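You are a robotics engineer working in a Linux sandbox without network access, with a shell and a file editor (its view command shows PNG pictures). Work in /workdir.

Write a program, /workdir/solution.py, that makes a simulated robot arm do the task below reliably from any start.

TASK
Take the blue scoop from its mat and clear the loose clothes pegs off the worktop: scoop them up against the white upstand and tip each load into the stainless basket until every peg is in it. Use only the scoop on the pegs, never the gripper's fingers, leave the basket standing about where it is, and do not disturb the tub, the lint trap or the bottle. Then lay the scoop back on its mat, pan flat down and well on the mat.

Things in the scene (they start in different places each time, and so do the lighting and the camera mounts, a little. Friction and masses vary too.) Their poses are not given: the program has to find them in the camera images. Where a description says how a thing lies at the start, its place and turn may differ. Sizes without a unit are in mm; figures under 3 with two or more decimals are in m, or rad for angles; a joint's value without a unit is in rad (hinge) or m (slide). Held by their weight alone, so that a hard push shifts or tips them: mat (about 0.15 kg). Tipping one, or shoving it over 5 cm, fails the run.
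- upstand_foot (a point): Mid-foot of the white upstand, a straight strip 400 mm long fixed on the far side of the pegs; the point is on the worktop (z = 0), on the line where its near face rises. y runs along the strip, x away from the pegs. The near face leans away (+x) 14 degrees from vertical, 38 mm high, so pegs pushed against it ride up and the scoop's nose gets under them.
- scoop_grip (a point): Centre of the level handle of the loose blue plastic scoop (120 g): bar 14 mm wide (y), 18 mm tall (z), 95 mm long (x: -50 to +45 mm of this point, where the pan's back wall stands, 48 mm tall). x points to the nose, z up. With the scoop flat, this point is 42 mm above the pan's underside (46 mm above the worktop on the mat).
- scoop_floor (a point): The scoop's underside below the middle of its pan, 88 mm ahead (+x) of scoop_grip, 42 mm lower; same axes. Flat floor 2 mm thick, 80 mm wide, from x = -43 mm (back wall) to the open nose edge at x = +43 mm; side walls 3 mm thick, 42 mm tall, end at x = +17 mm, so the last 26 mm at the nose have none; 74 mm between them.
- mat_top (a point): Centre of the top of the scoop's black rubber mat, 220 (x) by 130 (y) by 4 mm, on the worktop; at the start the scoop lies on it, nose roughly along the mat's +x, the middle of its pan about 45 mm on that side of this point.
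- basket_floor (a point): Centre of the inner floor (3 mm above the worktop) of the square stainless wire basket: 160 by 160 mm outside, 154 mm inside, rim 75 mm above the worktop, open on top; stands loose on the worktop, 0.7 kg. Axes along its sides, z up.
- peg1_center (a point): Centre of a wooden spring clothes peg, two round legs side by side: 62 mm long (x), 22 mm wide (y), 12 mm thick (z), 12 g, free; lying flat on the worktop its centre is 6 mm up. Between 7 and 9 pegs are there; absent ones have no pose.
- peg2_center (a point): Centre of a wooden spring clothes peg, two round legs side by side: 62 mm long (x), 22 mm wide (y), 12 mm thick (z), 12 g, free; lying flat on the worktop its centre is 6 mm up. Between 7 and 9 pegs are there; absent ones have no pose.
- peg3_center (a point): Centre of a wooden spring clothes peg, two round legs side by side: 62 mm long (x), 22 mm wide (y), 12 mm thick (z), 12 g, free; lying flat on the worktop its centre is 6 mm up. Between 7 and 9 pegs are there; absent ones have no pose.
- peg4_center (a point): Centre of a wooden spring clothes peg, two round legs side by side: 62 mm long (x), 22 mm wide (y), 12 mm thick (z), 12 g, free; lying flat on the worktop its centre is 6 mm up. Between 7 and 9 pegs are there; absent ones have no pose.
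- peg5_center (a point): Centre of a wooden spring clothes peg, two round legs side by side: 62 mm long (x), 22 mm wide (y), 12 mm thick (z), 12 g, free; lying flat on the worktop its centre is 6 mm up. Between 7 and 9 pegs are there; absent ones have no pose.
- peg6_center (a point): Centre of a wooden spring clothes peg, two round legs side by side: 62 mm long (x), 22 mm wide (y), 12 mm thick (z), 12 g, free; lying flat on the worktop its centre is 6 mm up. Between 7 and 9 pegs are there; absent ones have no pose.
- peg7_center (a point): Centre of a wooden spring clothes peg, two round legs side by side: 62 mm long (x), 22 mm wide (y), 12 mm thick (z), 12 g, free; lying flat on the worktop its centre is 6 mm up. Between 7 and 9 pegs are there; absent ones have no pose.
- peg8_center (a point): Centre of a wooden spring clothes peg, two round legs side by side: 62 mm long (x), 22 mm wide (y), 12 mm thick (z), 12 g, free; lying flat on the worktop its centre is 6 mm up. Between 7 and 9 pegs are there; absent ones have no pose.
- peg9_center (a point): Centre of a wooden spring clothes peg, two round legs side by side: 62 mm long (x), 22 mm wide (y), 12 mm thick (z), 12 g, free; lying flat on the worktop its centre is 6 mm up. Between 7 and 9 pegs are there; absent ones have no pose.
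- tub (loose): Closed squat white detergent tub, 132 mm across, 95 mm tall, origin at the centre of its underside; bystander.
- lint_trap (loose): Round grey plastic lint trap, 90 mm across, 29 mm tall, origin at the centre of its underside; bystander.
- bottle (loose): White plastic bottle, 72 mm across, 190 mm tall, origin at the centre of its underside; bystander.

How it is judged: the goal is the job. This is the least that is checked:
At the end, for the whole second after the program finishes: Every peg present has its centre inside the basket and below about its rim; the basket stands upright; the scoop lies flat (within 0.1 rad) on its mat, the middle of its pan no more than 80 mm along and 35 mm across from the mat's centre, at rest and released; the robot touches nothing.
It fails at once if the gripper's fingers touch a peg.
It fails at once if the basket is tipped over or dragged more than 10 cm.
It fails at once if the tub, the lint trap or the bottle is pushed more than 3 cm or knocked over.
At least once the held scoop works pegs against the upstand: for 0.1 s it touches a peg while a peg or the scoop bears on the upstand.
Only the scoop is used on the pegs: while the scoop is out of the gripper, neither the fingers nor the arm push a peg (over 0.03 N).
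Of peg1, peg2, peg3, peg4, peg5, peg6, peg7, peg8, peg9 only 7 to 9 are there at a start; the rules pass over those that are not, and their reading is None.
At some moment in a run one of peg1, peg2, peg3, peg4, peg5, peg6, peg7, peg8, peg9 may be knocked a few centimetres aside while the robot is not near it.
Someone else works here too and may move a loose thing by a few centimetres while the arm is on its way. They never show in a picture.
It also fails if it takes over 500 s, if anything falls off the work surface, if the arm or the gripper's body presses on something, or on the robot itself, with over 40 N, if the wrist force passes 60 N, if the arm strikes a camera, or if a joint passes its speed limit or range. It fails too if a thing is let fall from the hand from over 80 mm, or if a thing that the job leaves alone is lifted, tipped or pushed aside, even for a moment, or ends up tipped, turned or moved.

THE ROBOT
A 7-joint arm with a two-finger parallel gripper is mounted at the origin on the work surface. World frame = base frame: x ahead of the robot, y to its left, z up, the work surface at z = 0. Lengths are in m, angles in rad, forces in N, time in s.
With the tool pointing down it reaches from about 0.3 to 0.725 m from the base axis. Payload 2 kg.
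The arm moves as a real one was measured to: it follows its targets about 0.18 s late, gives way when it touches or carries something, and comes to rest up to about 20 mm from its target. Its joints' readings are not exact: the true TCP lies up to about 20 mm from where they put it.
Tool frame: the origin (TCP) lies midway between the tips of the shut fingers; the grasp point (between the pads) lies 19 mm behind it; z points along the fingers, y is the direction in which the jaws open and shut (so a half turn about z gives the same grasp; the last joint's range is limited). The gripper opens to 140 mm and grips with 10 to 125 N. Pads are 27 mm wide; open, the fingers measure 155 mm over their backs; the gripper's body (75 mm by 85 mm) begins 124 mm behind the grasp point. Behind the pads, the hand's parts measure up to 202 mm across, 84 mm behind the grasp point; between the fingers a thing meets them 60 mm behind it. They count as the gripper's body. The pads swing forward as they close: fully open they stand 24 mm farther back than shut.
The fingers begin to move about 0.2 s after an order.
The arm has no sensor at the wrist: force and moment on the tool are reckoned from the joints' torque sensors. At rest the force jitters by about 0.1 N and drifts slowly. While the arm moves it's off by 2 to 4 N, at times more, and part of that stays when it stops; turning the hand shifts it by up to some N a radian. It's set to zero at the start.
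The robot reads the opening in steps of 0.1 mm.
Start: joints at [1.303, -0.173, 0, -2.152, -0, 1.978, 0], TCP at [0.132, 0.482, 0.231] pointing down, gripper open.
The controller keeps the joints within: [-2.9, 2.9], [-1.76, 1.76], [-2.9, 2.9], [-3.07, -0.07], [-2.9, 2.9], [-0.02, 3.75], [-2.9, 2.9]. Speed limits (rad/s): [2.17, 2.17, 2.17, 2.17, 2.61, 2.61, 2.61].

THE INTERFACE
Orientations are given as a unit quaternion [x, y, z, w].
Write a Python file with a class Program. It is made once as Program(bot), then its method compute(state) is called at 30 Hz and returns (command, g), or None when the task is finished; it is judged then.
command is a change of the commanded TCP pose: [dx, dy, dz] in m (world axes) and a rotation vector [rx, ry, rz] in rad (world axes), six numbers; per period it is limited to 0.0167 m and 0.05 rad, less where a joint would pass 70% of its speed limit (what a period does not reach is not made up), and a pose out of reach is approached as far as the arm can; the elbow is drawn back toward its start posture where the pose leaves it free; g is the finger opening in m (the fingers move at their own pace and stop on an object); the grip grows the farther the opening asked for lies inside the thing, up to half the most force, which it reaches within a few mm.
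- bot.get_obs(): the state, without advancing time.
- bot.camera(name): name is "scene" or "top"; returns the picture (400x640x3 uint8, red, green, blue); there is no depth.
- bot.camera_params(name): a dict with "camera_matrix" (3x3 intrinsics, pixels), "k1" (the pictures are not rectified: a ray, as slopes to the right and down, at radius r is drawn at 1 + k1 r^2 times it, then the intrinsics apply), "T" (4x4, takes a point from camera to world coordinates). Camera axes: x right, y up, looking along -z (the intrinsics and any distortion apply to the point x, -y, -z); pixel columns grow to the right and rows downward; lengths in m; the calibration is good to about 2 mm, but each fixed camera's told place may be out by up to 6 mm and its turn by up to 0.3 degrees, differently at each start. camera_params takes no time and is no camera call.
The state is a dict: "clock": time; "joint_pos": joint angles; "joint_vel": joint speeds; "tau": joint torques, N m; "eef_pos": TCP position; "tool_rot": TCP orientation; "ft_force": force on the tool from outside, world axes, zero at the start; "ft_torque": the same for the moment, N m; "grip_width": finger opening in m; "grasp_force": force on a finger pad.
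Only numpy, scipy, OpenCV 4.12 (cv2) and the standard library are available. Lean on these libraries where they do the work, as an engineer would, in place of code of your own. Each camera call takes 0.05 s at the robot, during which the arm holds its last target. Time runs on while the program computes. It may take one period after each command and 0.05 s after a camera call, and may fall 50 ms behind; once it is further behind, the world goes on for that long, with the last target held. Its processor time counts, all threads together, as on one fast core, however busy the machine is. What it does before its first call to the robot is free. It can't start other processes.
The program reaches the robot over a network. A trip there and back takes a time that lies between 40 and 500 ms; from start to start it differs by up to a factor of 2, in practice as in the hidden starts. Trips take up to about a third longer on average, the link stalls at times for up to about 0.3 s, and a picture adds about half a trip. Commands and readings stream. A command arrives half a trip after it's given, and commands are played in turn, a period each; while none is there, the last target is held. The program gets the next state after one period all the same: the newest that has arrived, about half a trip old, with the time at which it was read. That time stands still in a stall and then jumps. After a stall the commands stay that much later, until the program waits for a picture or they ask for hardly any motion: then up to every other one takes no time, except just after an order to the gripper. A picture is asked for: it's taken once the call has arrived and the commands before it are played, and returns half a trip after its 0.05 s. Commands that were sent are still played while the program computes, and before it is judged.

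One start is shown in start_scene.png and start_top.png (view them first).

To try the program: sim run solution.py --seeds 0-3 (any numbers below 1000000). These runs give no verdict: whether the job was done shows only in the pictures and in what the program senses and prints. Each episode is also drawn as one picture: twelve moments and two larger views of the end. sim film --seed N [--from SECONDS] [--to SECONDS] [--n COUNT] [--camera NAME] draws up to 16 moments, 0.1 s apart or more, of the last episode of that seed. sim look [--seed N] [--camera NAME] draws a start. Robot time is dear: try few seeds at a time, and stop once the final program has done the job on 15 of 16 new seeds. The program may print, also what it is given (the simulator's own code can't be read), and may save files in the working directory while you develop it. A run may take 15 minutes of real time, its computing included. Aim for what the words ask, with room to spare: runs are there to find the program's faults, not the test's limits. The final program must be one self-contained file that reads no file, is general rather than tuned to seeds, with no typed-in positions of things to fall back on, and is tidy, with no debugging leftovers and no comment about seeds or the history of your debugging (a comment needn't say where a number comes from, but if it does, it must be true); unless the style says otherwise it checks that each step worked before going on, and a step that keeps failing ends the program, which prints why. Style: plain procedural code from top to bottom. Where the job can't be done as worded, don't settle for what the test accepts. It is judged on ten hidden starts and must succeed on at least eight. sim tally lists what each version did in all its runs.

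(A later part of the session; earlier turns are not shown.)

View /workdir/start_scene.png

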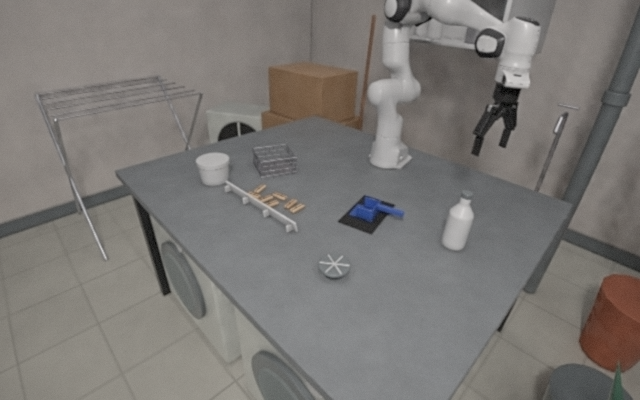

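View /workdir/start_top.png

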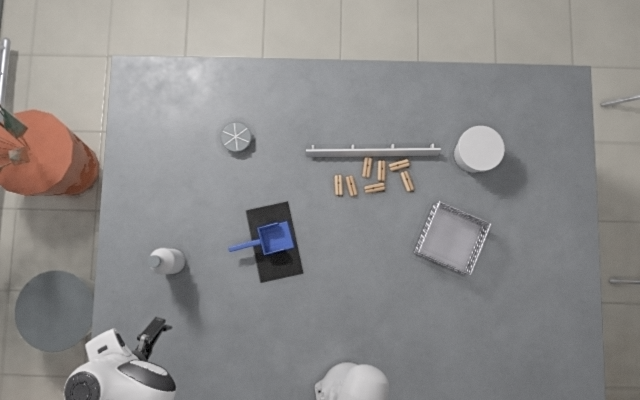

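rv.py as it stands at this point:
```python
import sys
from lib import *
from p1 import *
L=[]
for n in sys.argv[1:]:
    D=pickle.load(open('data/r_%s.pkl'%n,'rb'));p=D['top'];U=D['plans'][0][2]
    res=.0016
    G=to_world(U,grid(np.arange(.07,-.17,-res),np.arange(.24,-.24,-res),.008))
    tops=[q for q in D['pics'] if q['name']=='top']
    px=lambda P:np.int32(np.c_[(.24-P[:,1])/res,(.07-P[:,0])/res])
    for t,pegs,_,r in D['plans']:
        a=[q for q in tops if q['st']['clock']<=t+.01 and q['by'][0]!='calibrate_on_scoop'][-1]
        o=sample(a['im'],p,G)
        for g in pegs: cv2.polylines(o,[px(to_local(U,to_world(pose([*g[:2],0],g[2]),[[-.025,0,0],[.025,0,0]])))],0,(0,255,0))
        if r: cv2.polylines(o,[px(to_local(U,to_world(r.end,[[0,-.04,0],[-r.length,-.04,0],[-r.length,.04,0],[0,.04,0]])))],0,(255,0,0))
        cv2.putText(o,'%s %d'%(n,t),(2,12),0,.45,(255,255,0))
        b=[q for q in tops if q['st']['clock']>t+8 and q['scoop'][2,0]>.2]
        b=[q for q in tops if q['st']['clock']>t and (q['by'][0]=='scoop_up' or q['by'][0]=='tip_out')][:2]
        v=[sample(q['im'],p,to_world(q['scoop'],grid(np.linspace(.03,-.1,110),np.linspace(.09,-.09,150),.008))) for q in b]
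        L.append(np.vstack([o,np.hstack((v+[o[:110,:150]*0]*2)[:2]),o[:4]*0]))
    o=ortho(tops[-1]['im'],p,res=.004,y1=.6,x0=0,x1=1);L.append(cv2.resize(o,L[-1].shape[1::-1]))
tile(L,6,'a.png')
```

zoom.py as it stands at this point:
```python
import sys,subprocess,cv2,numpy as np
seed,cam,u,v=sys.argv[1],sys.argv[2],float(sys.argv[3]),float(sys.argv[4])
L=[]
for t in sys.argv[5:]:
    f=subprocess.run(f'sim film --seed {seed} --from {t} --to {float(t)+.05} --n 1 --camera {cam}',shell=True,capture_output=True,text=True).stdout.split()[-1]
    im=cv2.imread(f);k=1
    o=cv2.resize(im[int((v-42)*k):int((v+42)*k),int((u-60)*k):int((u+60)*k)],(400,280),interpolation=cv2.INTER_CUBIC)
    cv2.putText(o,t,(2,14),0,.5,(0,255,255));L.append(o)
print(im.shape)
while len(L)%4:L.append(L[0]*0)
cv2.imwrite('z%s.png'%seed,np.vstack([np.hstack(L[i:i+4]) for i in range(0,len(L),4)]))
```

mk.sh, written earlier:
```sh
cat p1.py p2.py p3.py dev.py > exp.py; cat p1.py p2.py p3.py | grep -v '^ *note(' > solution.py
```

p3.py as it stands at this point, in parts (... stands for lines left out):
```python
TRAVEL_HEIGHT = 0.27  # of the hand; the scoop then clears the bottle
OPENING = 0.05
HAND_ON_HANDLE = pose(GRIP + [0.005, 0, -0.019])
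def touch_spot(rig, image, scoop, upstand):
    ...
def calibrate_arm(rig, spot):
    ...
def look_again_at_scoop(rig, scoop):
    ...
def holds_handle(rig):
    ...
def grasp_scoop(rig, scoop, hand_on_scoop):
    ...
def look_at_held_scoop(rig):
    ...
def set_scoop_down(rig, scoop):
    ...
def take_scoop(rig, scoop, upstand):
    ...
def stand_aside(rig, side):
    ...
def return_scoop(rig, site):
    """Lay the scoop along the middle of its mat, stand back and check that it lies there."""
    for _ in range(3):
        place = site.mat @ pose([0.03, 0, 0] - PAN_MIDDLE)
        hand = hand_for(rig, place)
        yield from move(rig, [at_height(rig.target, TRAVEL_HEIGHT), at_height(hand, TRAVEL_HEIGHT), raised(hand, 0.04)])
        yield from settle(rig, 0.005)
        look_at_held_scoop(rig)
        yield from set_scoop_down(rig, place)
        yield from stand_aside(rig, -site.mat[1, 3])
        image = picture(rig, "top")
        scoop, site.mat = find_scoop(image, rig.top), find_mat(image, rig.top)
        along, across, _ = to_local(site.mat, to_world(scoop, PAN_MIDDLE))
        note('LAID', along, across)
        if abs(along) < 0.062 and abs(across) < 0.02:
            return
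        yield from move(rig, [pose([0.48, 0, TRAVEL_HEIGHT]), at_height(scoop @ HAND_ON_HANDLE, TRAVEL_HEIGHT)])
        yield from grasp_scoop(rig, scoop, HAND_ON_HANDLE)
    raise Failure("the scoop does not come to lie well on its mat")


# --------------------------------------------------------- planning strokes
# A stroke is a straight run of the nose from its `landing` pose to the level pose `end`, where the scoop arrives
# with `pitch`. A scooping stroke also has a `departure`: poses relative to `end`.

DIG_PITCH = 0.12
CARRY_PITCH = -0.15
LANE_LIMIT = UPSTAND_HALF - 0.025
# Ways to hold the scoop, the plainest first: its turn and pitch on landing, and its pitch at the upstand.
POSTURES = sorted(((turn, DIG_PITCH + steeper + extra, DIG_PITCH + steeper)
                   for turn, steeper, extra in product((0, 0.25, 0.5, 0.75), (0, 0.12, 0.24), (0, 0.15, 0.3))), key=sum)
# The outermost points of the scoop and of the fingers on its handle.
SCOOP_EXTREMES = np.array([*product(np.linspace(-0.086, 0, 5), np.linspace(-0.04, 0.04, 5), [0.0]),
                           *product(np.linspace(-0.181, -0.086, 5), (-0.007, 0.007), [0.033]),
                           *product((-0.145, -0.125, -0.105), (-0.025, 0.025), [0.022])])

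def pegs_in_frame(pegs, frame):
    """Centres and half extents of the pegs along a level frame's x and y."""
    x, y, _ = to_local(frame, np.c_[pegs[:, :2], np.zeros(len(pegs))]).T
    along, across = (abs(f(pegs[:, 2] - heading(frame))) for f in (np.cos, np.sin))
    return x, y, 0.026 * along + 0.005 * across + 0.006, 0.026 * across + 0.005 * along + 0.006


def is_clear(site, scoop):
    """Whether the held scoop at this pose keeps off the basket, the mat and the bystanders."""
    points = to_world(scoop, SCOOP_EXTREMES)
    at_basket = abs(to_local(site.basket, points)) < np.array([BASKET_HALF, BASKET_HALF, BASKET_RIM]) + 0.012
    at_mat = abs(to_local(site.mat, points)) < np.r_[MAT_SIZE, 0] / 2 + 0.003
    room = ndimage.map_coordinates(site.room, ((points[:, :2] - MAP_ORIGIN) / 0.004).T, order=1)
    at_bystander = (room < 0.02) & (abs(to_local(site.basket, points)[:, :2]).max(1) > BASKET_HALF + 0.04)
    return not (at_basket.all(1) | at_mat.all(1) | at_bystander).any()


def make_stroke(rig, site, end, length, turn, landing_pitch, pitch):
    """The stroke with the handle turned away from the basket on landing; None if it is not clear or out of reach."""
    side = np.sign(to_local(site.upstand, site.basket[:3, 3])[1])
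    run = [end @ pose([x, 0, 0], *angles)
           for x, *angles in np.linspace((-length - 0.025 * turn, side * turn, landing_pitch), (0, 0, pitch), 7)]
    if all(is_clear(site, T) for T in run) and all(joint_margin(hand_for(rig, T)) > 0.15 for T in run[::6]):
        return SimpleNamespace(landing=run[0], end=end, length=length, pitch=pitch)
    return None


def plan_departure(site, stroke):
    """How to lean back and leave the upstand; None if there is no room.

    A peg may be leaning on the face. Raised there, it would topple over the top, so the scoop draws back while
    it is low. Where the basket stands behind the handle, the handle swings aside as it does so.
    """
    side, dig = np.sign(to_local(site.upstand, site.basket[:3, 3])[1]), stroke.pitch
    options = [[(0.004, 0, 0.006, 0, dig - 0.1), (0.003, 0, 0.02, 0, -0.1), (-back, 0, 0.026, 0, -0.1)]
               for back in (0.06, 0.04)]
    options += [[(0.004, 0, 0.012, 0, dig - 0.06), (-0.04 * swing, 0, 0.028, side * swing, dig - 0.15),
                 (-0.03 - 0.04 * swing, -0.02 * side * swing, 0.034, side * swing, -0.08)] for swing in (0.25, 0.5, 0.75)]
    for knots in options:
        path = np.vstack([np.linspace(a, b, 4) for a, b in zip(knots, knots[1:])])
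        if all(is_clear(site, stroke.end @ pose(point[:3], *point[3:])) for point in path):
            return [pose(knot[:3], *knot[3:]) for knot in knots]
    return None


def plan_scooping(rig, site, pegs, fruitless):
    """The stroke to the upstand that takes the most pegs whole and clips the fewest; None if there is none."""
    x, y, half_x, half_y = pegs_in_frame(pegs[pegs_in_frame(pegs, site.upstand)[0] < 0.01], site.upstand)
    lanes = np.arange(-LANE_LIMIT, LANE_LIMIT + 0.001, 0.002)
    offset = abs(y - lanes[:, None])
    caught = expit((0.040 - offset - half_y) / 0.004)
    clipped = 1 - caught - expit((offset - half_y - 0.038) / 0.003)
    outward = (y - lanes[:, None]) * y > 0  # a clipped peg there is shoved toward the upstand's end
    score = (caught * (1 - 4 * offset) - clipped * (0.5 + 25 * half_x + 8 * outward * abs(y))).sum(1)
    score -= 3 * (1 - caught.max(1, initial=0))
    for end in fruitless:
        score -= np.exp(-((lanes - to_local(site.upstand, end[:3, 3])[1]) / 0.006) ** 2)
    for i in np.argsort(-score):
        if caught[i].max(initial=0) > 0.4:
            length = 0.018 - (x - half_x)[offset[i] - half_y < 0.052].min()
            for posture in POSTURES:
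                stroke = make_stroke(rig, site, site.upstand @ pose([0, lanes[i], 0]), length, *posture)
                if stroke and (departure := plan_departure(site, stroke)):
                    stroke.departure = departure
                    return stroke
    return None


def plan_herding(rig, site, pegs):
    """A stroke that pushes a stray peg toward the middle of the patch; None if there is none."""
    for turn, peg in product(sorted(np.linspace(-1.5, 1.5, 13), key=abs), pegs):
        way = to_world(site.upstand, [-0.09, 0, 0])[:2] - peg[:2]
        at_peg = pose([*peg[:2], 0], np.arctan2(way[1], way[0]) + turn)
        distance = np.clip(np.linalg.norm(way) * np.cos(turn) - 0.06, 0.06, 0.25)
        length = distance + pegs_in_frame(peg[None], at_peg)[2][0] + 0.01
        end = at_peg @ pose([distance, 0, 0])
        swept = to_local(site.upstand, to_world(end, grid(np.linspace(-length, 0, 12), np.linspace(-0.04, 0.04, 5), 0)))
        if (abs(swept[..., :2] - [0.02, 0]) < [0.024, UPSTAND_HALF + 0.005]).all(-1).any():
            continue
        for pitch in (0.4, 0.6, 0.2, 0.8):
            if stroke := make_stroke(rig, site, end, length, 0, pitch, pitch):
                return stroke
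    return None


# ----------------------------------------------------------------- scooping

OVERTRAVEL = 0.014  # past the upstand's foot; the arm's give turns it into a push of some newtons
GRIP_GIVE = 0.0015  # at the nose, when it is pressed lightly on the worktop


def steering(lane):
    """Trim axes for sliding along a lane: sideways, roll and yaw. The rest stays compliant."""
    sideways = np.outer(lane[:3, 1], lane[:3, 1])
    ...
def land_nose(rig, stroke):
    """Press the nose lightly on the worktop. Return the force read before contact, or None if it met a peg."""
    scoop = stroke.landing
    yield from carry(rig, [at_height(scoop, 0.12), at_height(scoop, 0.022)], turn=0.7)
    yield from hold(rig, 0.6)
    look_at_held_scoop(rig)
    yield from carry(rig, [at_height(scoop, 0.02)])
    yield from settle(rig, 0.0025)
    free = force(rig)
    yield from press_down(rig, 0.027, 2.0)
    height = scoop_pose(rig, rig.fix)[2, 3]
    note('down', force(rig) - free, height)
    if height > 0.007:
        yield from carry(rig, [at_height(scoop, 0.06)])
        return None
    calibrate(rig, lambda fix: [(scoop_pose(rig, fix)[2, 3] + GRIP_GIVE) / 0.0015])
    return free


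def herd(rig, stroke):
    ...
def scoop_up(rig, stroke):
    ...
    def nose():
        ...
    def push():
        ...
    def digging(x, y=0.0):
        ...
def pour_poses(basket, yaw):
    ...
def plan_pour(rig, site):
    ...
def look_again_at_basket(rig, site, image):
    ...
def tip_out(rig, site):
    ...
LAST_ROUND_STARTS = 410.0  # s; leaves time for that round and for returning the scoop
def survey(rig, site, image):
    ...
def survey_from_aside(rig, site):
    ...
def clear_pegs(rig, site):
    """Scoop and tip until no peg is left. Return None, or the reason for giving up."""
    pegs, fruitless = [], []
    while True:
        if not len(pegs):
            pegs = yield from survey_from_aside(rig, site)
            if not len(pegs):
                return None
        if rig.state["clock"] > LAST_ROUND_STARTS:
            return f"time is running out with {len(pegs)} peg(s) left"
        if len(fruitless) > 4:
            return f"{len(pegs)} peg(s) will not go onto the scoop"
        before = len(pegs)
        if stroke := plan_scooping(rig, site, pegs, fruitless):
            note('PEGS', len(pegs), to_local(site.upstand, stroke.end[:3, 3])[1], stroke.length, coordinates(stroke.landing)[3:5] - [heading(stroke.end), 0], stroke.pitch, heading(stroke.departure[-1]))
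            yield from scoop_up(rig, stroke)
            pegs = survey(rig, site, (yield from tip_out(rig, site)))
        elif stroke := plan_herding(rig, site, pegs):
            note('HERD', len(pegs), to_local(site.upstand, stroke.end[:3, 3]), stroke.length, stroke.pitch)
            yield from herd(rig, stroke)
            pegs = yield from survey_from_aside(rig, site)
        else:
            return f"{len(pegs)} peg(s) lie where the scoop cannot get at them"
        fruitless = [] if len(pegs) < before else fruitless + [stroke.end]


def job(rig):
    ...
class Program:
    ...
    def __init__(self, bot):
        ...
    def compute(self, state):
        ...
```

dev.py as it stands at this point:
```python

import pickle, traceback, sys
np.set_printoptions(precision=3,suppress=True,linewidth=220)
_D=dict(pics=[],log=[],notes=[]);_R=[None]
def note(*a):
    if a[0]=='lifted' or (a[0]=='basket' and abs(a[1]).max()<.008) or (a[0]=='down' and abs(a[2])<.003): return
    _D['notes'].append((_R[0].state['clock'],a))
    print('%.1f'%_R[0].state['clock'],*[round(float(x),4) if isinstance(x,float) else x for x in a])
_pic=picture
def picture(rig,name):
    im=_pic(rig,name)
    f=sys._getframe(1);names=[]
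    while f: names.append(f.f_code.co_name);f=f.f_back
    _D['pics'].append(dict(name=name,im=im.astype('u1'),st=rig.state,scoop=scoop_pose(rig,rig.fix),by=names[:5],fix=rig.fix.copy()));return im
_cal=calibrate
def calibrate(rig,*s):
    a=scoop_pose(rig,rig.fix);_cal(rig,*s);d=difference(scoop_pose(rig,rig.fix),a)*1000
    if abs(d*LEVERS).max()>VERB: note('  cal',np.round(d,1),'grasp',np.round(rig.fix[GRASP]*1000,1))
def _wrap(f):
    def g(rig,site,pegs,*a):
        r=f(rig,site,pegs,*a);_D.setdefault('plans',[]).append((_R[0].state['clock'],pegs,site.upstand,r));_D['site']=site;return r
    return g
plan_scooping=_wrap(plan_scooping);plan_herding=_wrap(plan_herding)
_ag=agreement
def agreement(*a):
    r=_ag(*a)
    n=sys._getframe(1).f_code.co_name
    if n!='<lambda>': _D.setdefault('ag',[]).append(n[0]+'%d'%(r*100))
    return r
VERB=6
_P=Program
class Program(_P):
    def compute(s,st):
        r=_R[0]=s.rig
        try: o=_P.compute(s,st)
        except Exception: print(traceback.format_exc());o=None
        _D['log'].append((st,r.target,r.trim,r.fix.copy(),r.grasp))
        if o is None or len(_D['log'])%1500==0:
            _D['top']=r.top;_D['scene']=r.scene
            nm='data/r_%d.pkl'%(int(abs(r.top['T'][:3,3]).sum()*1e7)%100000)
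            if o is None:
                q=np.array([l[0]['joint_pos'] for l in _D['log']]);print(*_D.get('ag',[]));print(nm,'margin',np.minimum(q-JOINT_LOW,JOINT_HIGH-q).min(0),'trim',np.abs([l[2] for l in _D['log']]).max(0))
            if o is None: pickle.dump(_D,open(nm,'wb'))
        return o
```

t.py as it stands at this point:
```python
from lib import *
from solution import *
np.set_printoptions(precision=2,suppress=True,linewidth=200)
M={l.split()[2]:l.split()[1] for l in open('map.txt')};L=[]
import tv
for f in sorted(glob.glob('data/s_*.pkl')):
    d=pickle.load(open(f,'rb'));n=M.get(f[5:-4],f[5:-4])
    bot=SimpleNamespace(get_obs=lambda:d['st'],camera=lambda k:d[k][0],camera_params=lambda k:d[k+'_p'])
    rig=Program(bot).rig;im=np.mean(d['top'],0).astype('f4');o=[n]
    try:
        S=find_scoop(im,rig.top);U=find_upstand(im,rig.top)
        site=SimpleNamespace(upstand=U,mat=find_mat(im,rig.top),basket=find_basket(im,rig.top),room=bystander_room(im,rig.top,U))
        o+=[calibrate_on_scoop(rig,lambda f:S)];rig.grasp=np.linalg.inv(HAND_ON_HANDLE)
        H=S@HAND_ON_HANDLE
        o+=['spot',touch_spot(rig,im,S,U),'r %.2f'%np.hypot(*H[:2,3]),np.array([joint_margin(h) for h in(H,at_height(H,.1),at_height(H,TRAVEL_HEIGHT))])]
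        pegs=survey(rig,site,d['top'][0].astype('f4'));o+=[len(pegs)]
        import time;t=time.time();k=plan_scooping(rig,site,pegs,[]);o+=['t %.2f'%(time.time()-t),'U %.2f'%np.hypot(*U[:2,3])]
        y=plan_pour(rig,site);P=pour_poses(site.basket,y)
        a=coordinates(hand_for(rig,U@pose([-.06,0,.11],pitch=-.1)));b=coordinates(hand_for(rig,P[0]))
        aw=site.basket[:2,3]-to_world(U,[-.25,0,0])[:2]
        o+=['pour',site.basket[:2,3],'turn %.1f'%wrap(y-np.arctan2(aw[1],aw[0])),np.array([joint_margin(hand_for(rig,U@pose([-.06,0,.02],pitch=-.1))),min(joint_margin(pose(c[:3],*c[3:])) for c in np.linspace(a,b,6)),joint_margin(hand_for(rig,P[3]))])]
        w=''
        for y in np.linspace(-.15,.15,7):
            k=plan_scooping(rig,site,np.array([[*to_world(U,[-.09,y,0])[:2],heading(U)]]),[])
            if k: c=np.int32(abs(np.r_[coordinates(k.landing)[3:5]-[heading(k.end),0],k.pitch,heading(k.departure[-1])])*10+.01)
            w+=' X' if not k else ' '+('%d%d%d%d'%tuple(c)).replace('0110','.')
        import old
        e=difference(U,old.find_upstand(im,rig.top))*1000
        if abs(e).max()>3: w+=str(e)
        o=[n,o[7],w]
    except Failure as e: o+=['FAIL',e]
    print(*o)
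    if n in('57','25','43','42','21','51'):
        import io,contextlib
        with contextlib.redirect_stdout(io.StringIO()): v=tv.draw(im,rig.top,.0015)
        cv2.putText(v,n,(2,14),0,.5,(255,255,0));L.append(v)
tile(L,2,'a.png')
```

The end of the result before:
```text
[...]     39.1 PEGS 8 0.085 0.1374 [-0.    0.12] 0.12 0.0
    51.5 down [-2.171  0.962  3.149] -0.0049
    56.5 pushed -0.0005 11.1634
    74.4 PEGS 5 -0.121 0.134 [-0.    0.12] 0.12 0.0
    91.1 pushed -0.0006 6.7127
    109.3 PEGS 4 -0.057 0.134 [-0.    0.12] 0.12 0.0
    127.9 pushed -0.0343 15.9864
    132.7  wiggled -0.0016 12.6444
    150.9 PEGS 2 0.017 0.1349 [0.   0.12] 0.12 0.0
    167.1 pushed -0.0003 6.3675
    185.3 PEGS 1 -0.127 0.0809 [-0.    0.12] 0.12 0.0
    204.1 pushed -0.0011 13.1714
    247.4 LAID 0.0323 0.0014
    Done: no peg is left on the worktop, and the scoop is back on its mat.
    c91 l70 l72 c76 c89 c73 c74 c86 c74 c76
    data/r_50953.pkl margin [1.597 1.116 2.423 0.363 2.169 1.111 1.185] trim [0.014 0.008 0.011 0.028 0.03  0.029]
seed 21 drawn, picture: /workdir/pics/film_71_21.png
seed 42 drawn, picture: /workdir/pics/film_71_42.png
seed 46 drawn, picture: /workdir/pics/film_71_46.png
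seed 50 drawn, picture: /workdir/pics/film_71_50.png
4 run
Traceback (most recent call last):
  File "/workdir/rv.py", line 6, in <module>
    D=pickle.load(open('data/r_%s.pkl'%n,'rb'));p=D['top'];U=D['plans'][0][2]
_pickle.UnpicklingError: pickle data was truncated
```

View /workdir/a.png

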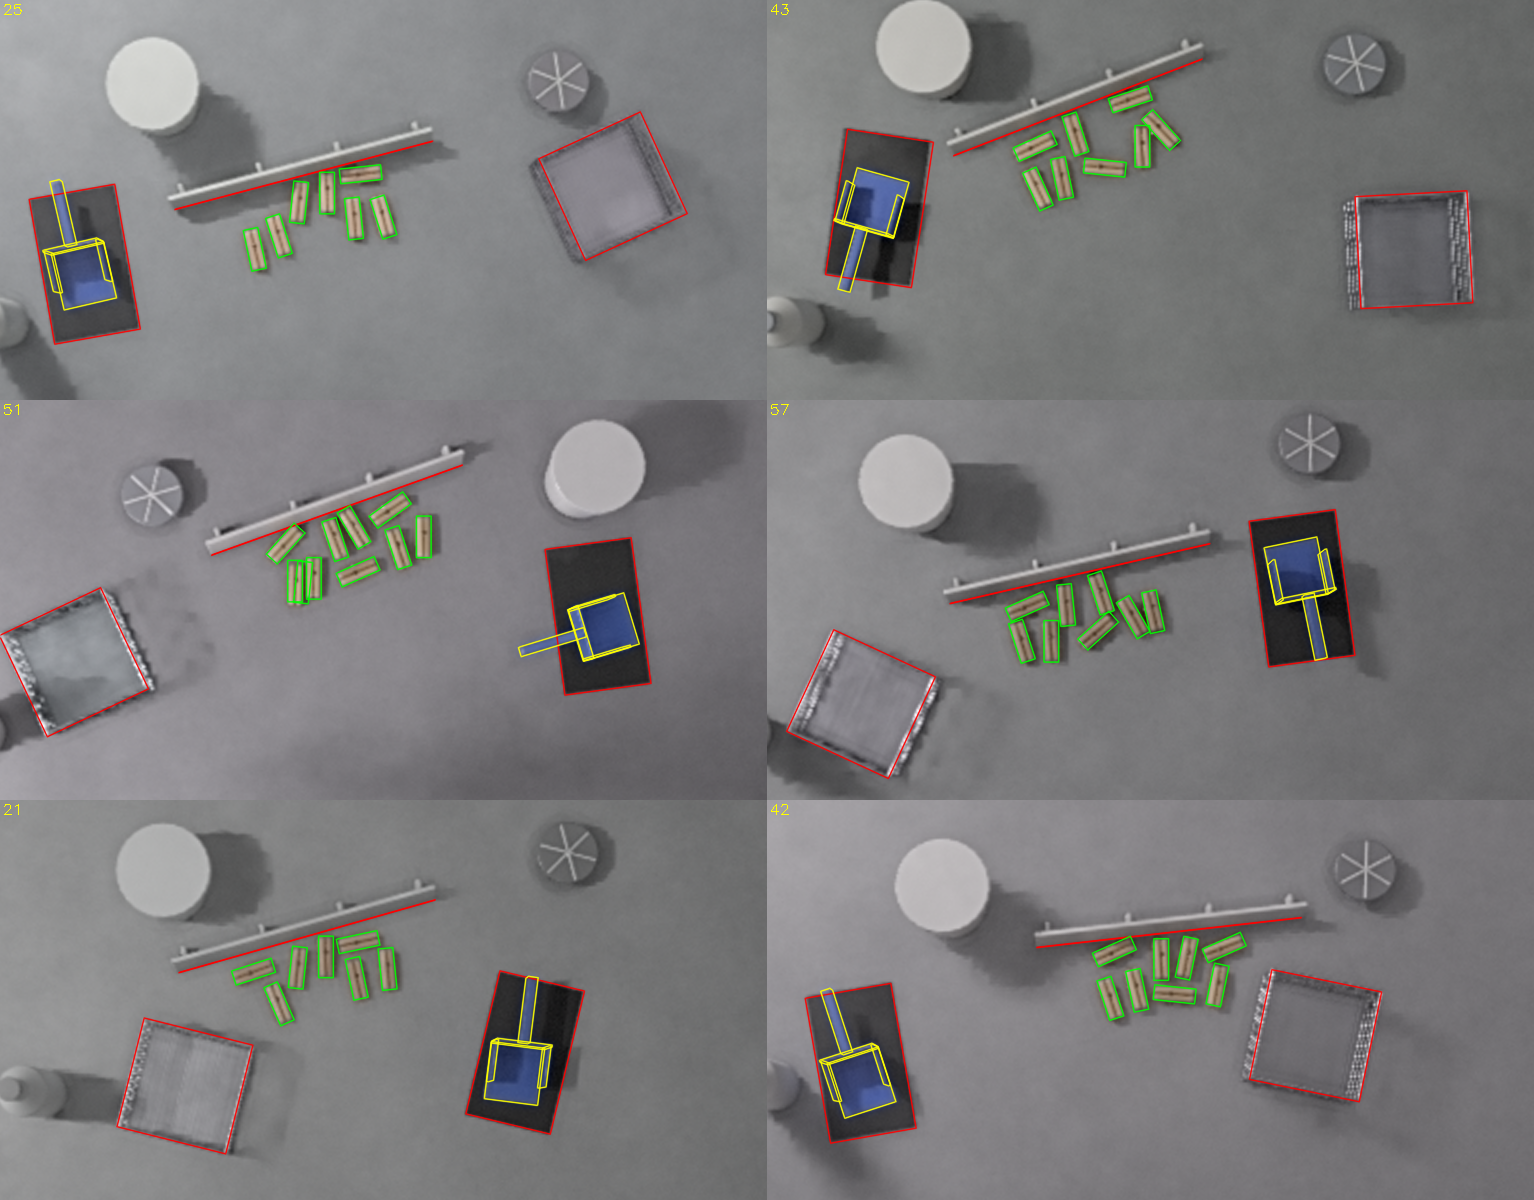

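```bash
cd /workdir; python3 rv.py 9801 7712 50953; python3 zoom.py 50 top 400 205 141 166 196 222 245 275 308 450
```

View /workdir/a.png

View /workdir/z50.png

```text
(450, 1200, 3)
```

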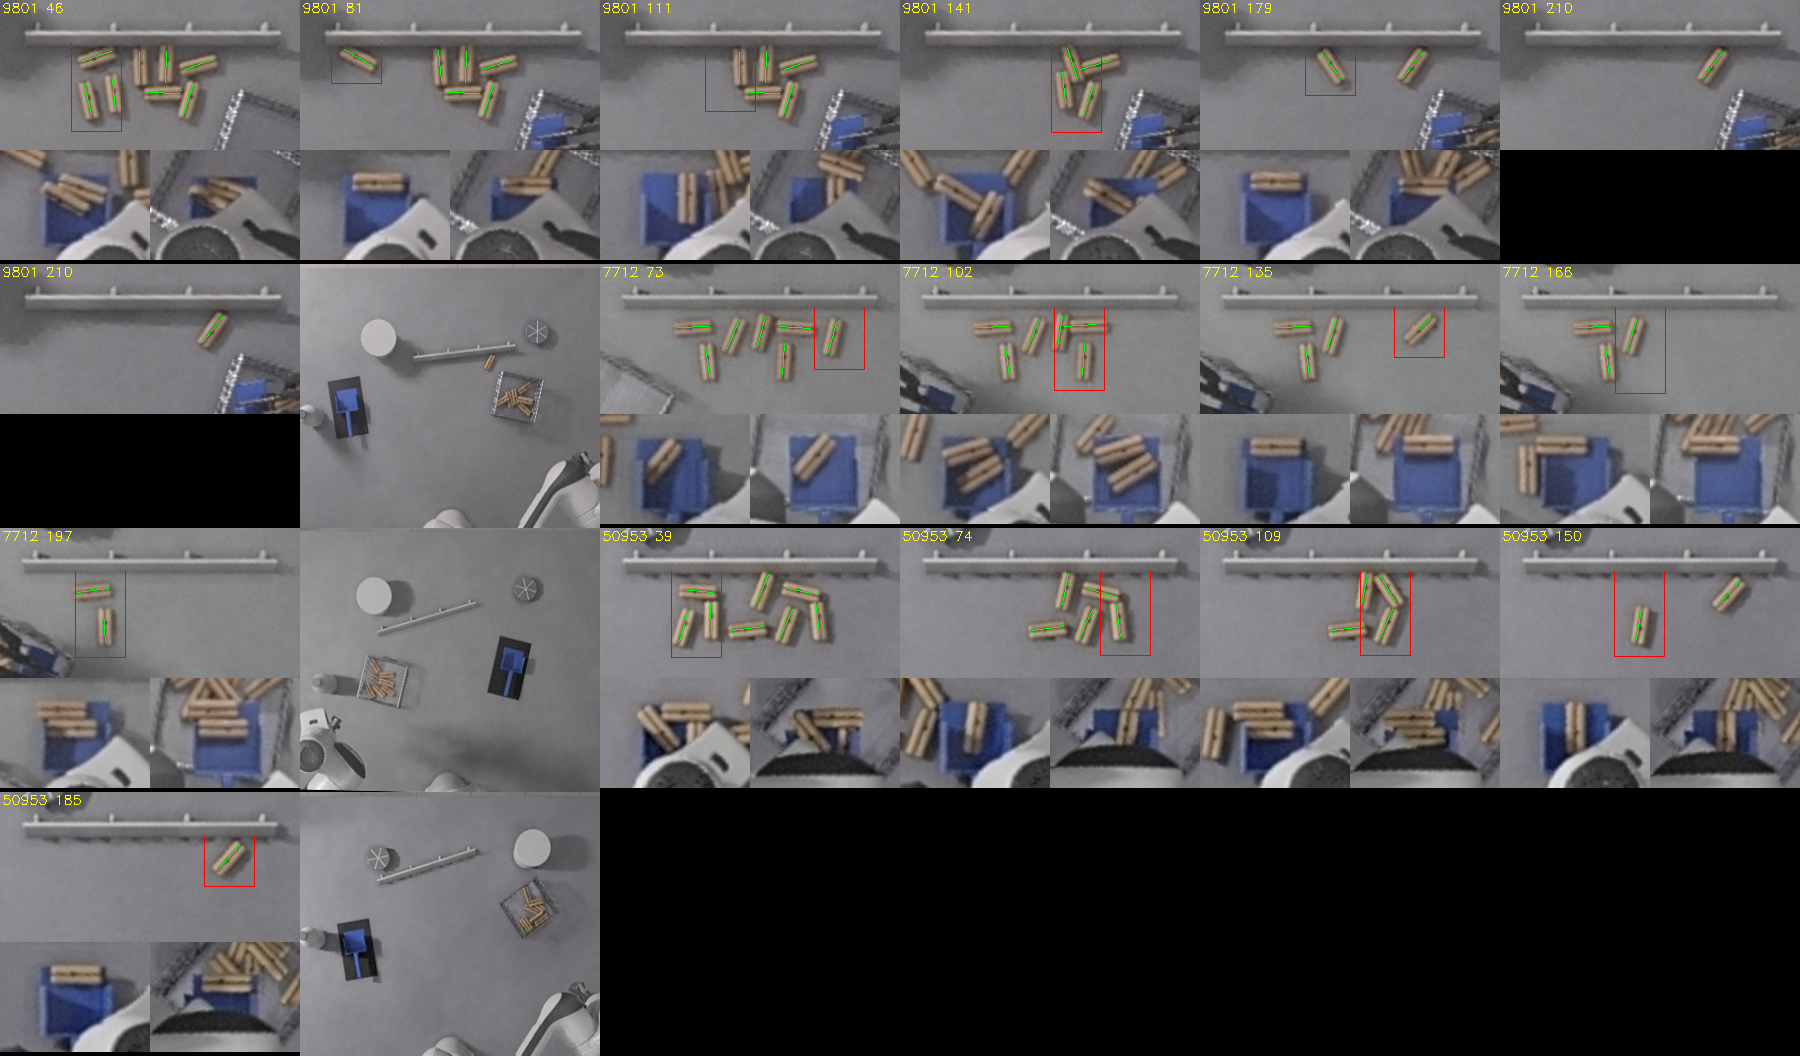

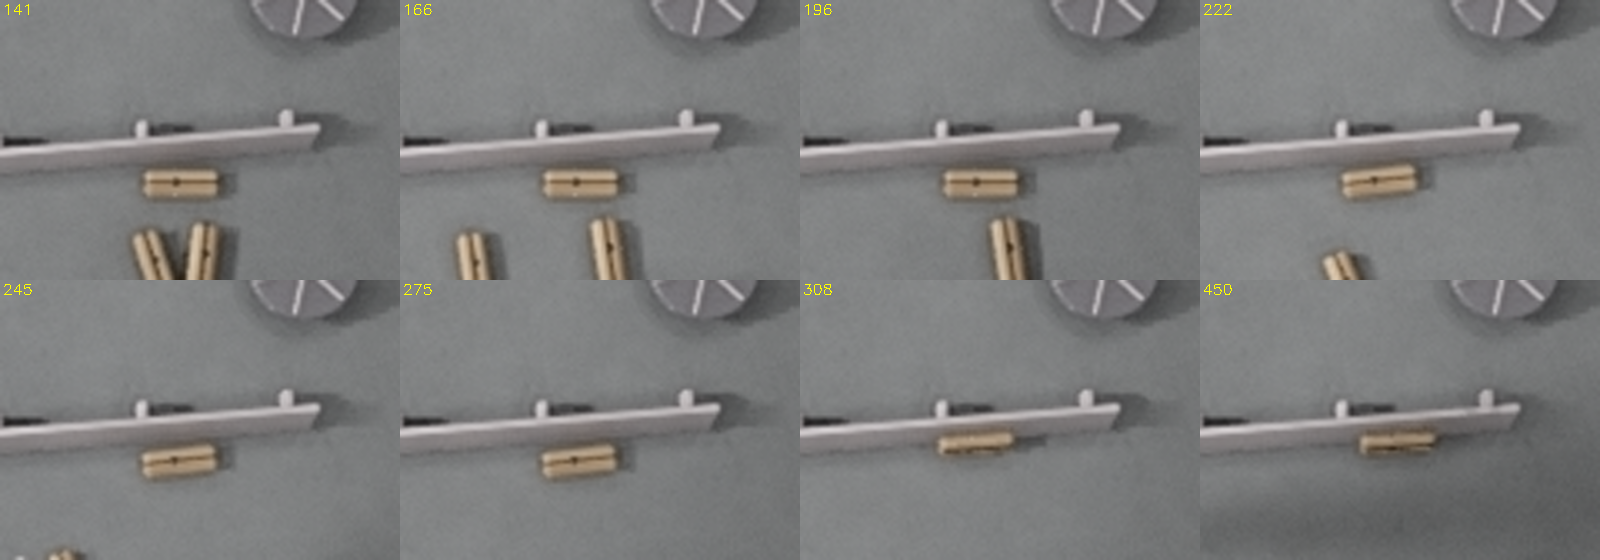

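```bash
cd /workdir; python3 - <<'E'
s=open('p3.py').read()
s=s.replace("(0, 0.12, 0.24), (0, 0.15, 0.3)","(0, 0.08), (0, 0.15, 0.3)")
s=s.replace("# Ways to hold","BASKET_GAPS = (0.012, 0.004)  # to keep from the basket: as a rule, and where there is no other way\n# Ways to hold")
s=s.replace("def is_clear(site, scoop):","def is_clear(site, scoop, gap):")
s=s.replace("np.array([BASKET_HALF, BASKET_HALF, BASKET_RIM]) + 0.012","[BASKET_HALF + gap, BASKET_HALF + gap, BASKET_RIM + 0.012]")
a=s.index('def make_stroke');b=s.index('def plan_departure')
s=s[:a]+'''def basket_side(site):
    return np.sign(to_local(site.upstand, site.basket[:3, 3])[1])


def make_stroke(rig, site, end, length, first, last, gap):
    """The stroke whose turn and pitch go from `first` to `last`; None if it is not clear or is out of reach."""
    run = [end @ pose([x, 0, 0], *angles) for x, *angles in np.linspace((-length, *first), (0, *last), 7)]
    if all(is_clear(site, T, gap) for T in run) and all(joint_margin(hand_for(rig, T)) > 0.15 for T in run[::6]):
        return SimpleNamespace(landing=run[0], end=end, length=length, pitch=last[1], tight=gap < BASKET_GAPS[0])
    return None


'''+s[b:]
s=s.replace("def plan_departure(site, stroke):","def plan_departure(site, stroke, gap):").replace("side, dig = np.sign(to_local(site.upstand, site.basket[:3, 3])[1]),","side, dig = basket_side(site),").replace("*point[3:])) for point in path","*point[3:]), gap) for point in path")
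a=s.index('    for i in np.argsort(-score)');b=s.index('# ----------------------------------------------------------------- scooping')
s=s[:a]+'''    for i in np.argsort(-score):
        if ((offset[i] < 0.026) & (abs(y) < LANE_LIMIT + 0.01)).any():
            end = site.upstand @ pose([0, lanes[i], 0])
            length = 0.018 - (x - half_x)[offset[i] - half_y < 0.052].min()
            for gap, (turn, landing_pitch, pitch) in product(BASKET_GAPS, POSTURES):
                stroke = make_stroke(rig, site, end, length + 0.025 * turn,
                                     (basket_side(site) * turn, landing_pitch), (0, pitch), gap)
                if stroke and (departure := plan_departure(site, stroke, gap)):
                    stroke.departure = departure
                    return stroke
    return None


def plan_herding(rig, site, pegs):
    """A stroke that pushes or rakes a stray peg toward the middle of the patch; None if there is none."""
    pushes_and_rake = ((0, 0.4), (0, 0.7), (0, 0.2), (np.pi, 0.9))
    for gap, peg in product(BASKET_GAPS, pegs):
        x, y, _ = to_local(site.upstand, [*peg[:2], 0])
        way, far = np.arctan2(-y, -0.09 - x), np.hypot(y, 0.09 + x)
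        directions = sorted(np.arange(24) * np.pi / 12, key=lambda direction: abs(wrap(direction - way)))[:11]
        for direction, off_centre in product(directions, (0, 0.015, -0.015, 0.03, -0.03)):
            at_peg = site.upstand @ pose([x, y, 0], direction) @ pose([0, off_centre, 0])
            ahead, across, half_x, half_y = pegs_in_frame(pegs, at_peg)
            behind = next((d for d in np.arange(0.02, 0.15, 0.005)
                           if not ((abs(ahead + d) < half_x + 0.013) & (abs(across) < half_y + 0.042)).any()), 0.15)
            distance = np.clip(far * np.cos(direction - way) - 0.03, 0.06, 0.25)
            end = at_peg @ pose([distance, 0, 0])
            swept = to_world(at_peg, grid(np.linspace(-behind - 0.05, distance, 15), np.linspace(-0.04, 0.04, 5), 0))
            if (abs(to_local(site.upstand, swept)[..., :2] - [0.02, 0]) < [0.022, UPSTAND_HALF + 0.005]).all(-1).any():
                continue
            for angles in pushes_and_rake:
                if stroke := make_stroke(rig, site, end, behind + distance, angles, angles, gap):
                    return stroke
    return None


'''+s[b:]
s=s.replace('''    yield from carry(rig, [at_height(scoop, 0.12), at_height(scoop, 0.022)], turn=0.7)
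''','''    if stroke.tight:
        yield from carry(rig, [at_height(scoop, 0.12), at_height(scoop, 0.085)], turn=0.7)
        yield from settle(rig, 0.003)
        yield from carry(rig, [at_height(scoop, 0.022)], speed=0.04)
    else:
        yield from carry(rig, [at_height(scoop, 0.12), at_height(scoop, 0.022)], turn=0.7)
''')
s=s.replace("stroke.pitch, heading(stroke.departure[-1]))","stroke.pitch, heading(stroke.departure[-1]), stroke.tight)")
s=s.replace("height > 0.007","height > 0.0055")
open('p3.py','w').write(s)
s=open('dev.py').read()
s=s.replace("im=im.astype('u1')","im=cv2.imencode('.jpg',im.astype('u1'),[1,97])[1]").replace("_D['log'].append((st,r.target,r.trim,r.fix.copy(),r.grasp))","_D['log'].append(({k:st[k] for k in('clock','joint_pos','ft_force')},r.target,r.trim,r.fix,r.grasp))")
open('dev.py','w').write(s)
s=open('rv.py').read()
s=s.replace("    res=.0016\n","    res=.0016\n    for q in D['pics']: q['im']=cv2.imdecode(q['im'],1)\n")
open('rv.py','w').write(s)
s=open('t.py').read()
s=s.replace("w+=' X' if not k else","h=k or plan_herding(rig,site,np.array([[*to_world(U,[XX,y,0])[:2],heading(U)+AA]]))\n            w+=' X' if not h else ' H%d'%(h.pitch*10) if not k else").replace("[-.09,y,0])[:2],heading(U)]","[XX,y,0])[:2],heading(U)+AA]").replace("for y in np.linspace(-.15,.15,7):","for (XX,AA),y in product(((-.09,0),(-.02,1.4)),np.linspace(-.2,.2,9)):")
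open('t.py','w').write(s)
E
sh mk.sh; python3 t.py | grep X; sim run exp.py --seeds 42,50,44,31 > o1.txt; cat o1.txt;  python3 rv.py $(cat o1.txt | grep -o 'r_[0-9]*.pkl' | tr -dc '0-9\n')
```

View /workdir/a.png

```text
26 t 0.00  H4 . . . . . . X X H4 . . . . . . 7115 X
31 t 0.01  H4 H4 7522 2110 . . . . H4 X 5225 2112 . . . . . H7
35 t 0.00  H4 . . . . . . 7112 X H4 . . . . . . 2112 X
55 t 0.01  H4 . . . . . . . H9 H9 . . . . . . . X
41 t 0.00  H4 . . . . . . . H9 H4 . . . . . . . X
s_29331 t 0.01  H4 . . . . . . . H4 H7 . . . . . . . X
29 t 0.00  H9 . . . . . . . H4 X . . . . . . . H7
s_3062 t 0.00  H4 . . . . . . . H9 H9 . . . . . . . X
40 t 0.01  H4 . . . . . 0520 0520 H4 H4 . . . . . . . X
s_42752 t 0.01  H9 . . . . . . . H7 H9 . . . . . . . X
45 t 0.01  H4 0520 . . . . . 5112 X H4 0210 . . . . . 5112 X
47 t 0.01  H9 . . . . . . . H4 X . . . . . . . X
44 t 0.12  X H9 7112 2110 . . . . H4 X 2322 2112 . . . . . H4
38 t 0.00  H9 . . . . . . . H4 X . . . . . . . H4
52 t 0.01  H4 5110 2110 . . . . 0210 H4 H4 . . . . . . . X
54 t 0.01  H4 . . . . . . . H4 H4 . . . . . . . X
27 t 0.01  H9 . . . . . . . H7 H9 . . . . . . . X
s_66272 t 0.01  H4 . . . . . 0210 0210 H4 H9 . . . . . . . X
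30 t 0.01  H4 . . . . . . 5110 X X . . . . . . 2112 X
s_72954 t 0.01  H7 . . . . . . . H4 X . . . . . . . X
24 t 0.00  X 0112 . . . . . . H4 X 2112 . . . . . . H4
49 t 0.00  H4 2110 . . . . . . H4 X . . . . . . . H4
21 t 0.01  H4 . . . . . 7222 H9 X H7 . . . . . 2322 H9 X
20 t 0.01  H4 . . . . . . . X H7 . . . . . . . X
37 t 0.01  H9 7110 . . . . . . H4 X 2222 . . . . . . H4
s_88072 t 0.01  H9 . . . . . . . H4 X . . . . . . . H4
34 t 0.01  H4 . . . . . . . H9 H4 . . . . . . . X
33 t 0.01  H4 0210 . . . . 0410 0520 H4 H4 . . . . . . 5520 X
s_92254 t 0.01  H4 . . . . . . 5110 H4 H4 . . . . . . 2112 X
59 t 0.01  H4 . . . . . . . H9 H4 . . . . . . . X
s_93689 t 0.01  H4 . . . . . . . H4 X . . . . . . . H9
42 t 0.01  X X X 2110 . . . . H4 X X 2222 . . . . . H9
seed 42: ran (275.63 s, 5.06 s of it while the program computed)
  peaks (forces smoothed over 0.04 s; joint_speed as a share of its limit): {'wrist_N': 18.16, 'joint_speed': 0.36}; upsets: ['peg4 knocked at 36.7 s']
  printed:
    1.5 lag 0.6208 [ 0.652 -0.052] [ 0.489 -0.255]
    15.3   cal [-7.1 -0.  -5.1 -3.3 12.1  1.8] grasp [0. 0. 0. 0. 0. 0.]
    46.4 PEGS 8 0.085 0.1398 [0.   0.12] 0.12 0.0 False
    50.1   cal [-6.8  0.8 -1.3  2.7  7.5  1.7] grasp [-2.2  0.  -1.6  1.2 13.2  3.7]
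    61.5 pushed -0.0022 11.7155
    77.9 PEGS 6 0.151 0.0602 [0.   0.12] 0.12 0.0 False
    92.8 pushed -0.0016 10.8382
    109.4 PEGS 5 0.031 0.1081 [-0.    0.12] 0.12 0.0 False
    122.8 pushed -0.0025 10.6417
    139.2 PEGS 4 -0.043 0.1479 [-0.25  0.12] 0.12 0.0 False
    151.7 pushed -0.0564 15.5723
    157.1  wiggled -0.02 16.2879
    161.5  wiggled -0.0045 7.0861
    177.9 PEGS 2 -0.023 0.0938 [0.   0.12] 0.12 0.0 False
    192.5 pushed -0.0025 10.2366
    209.0 PEGS 1 -0.079 0.1063 [-0.5   0.12] 0.12 -0.25 True
    228.1 pushed -0.0083 9.8804
    232.0  wiggled -0.0085 10.48
    273.8 LAID 0.0315 0.0001
    Done: no peg is left on the worktop, and the scoop is back on its mat.
    c96 l79 l66 c64 c70 c85 c75 c75 c74 c75 c74
    data/r_9801.pkl margin [1.597 1.086 2.434 0.446 2.408 1.081 0.185] trim [0.015 0.011 0.012 0.03  0.028 0.036]
seed 50: ran (288.62 s, 6.67 s of it while the program computed)
  peaks (forces smoothed over 0.04 s; joint_speed as a share of its limit): {'wrist_N': 15.25, 'joint_speed': 0.48}
  printed:
    1.8 lag 0.6958 [ 0.594 -0.108] [ 0.382 -0.293]
    16.6   cal [-12.4 -10.7  -4.5  -3.2  15.4  -7.6] grasp [0. 0. 0. 0. 0. 0.]
    38.4   cal [ 2.1  9.  -2.2  2.8 -4.2 13.3] grasp [-1.7  0.3 -1.8 -0.2  1.7  1.7]
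    45.8 PEGS 9 0.121 0.1401 [-0.    0.12] 0.12 0.0 False
    59.6 pushed -0.0017 9.9835
    76.4 PEGS 8 0.065 0.1339 [-0.    0.12] 0.12 0.0 False
    92.6 pushed -0.0016 11.2301
    109.4 PEGS 6 -0.003 0.1373 [0.   0.12] 0.12 0.0 False
    123.9 pushed -0.0011 7.5266
    140.7 PEGS 3 -0.039 0.1498 [-0.5   0.12] 0.12 -0.25 True
    159.8 pushed -0.0016 9.3684
    176.0 HERD 2 [-0.084 -0.03   0.   ] 0.102 0.9
    196.9 PEGS 2 -0.017 0.15 [-0.25  0.12] 0.12 0.0 False
    210.3 pushed -0.0018 9.973
    227.4 PEGS 1 -0.083 0.0542 [-0.5  0.5] 0.2 -0.5 True
    243.7 pushed -0.0028 7.3124
    286.7 LAID 0.0328 0.0012
    Done: no peg is left on the worktop, and the scoop is back on its mat.
    c90 l67 l66 c76 c76 c77 c74 c71 c61 c73 c64 c84
    data/r_65195.pkl margin [1.597 1.042 2.439 0.279 2.329 1.071 1.84 ] trim [0.013 0.009 0.011 0.024 0.033 0.035]
seed 44: ran (228.57 s, 4.73 s of it while the program computed)
  peaks (forces smoothed over 0.04 s; joint_speed as a share of its limit): {'wrist_N': 14.59, 'joint_speed': 0.35}; upsets: ['peg7 knocked at 44.5 s']
  printed:
    1.2 lag 0.55 [ 0.695 -0.045] [ 0.455 -0.259]
    40.0 PEGS 9 0.003 0.1374 [0.   0.12] 0.12 0.0 False
    43.3   cal [ 5.2  8.1 -1.3  9.3 -0.3  7.7] grasp [ 5.2  0.4 -1.6  0.6 -9.   1.1]
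    49.7 down [-1.019 -0.913  2.575] -0.0045
    54.7 pushed -0.0018 7.4855
    71.6 PEGS 6 -0.041 0.1383 [-0.25  0.12] 0.12 0.0 False
    88.3 pushed -0.0014 7.9567
    105.1 PEGS 5 -0.097 0.1487 [-0.75  0.12] 0.12 -0.25 True
    121.1 pushed -0.002 9.6813
    137.2 PEGS 3 0.133 0.1374 [-0.    0.12] 0.12 0.0 False
    151.5 pushed -0.0012 10.3547
    168.3 PEGS 1 0.065 0.1374 [0.   0.12] 0.12 0.0 False
    185.2 pushed -0.0019 11.1339
    226.8 LAID 0.0312 0.0023
    Done: no peg is left on the worktop, and the scoop is back on its mat.
    c92 l78 l78 c76 c67 c65 c65 c73 c64 c76
    data/r_51675.pkl margin [1.597 1.223 2.447 0.523 2.299 1.121 1.445] trim [0.012 0.008 0.012 0.035 0.033 0.043]
seed 31: ran (241.61 s, 4.99 s of it while the program computed)
  peaks (forces smoothed over 0.04 s; joint_speed as a share of its limit): {'wrist_N': 19.35, 'joint_speed': 0.32}; upsets: ['peg8 knocked at 39.3 s', 'basket was moved 18 mm at 60.4 s']
  printed:
    1.2 lag 0.5542 [ 0.721 -0.03 ] [ 0.484 -0.251]
    39.0 PEGS 8 0.089 0.1428 [-0.    0.12] 0.12 0.0 False
    47.6 down [-1.68   2.052  3.846] -0.0048
    52.7 pushed -0.0027 10.116
    62.4 basket [0.    0.017]
    69.3 PEGS 5 -0.091 0.156 [-0.75  0.42] 0.12 -0.25 True
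    85.7 pushed -0.0035 5.7137
    101.4 PEGS 4 -0.001 0.132 [0.   0.12] 0.12 0.0 False
    114.8 pushed -0.0337 14.04
    119.6  wiggled -0.0345 16.3654
    124.2  wiggled -0.0325 13.9141
    128.9  wiggled -0.0347 14.6903
    133.9  wiggled -0.0326 14.5272
    150.3 PEGS 3 0.011 0.0808 [-0.    0.12] 0.12 0.0 False
    165.4 pushed -0.0009 6.5138
    182.0 PEGS 1 -0.061 0.0893 [-0.25  0.12] 0.12 0.0 False
    199.9 pushed -0.0013 5.7123
    239.9 LAID 0.032 0.0024
    Done: no peg is left on the worktop, and the scoop is back on its mat.
    c90 l60 l67 c84 c81 c66 c76 c77 c75 c77
    data/r_17118.pkl margin [1.597 1.263 2.45  0.574 2.289 1.135 1.417] trim [0.015 0.012 0.012 0.027 0.028 0.042]
seed 31 drawn, picture: /workdir/pics/film_75_31.png
seed 42 drawn, picture: /workdir/pics/film_75_42.png
seed 44 drawn, picture: /workdir/pics/film_75_44.png
seed 50 drawn, picture: /workdir/pics/film_75_50.png
4 run
```

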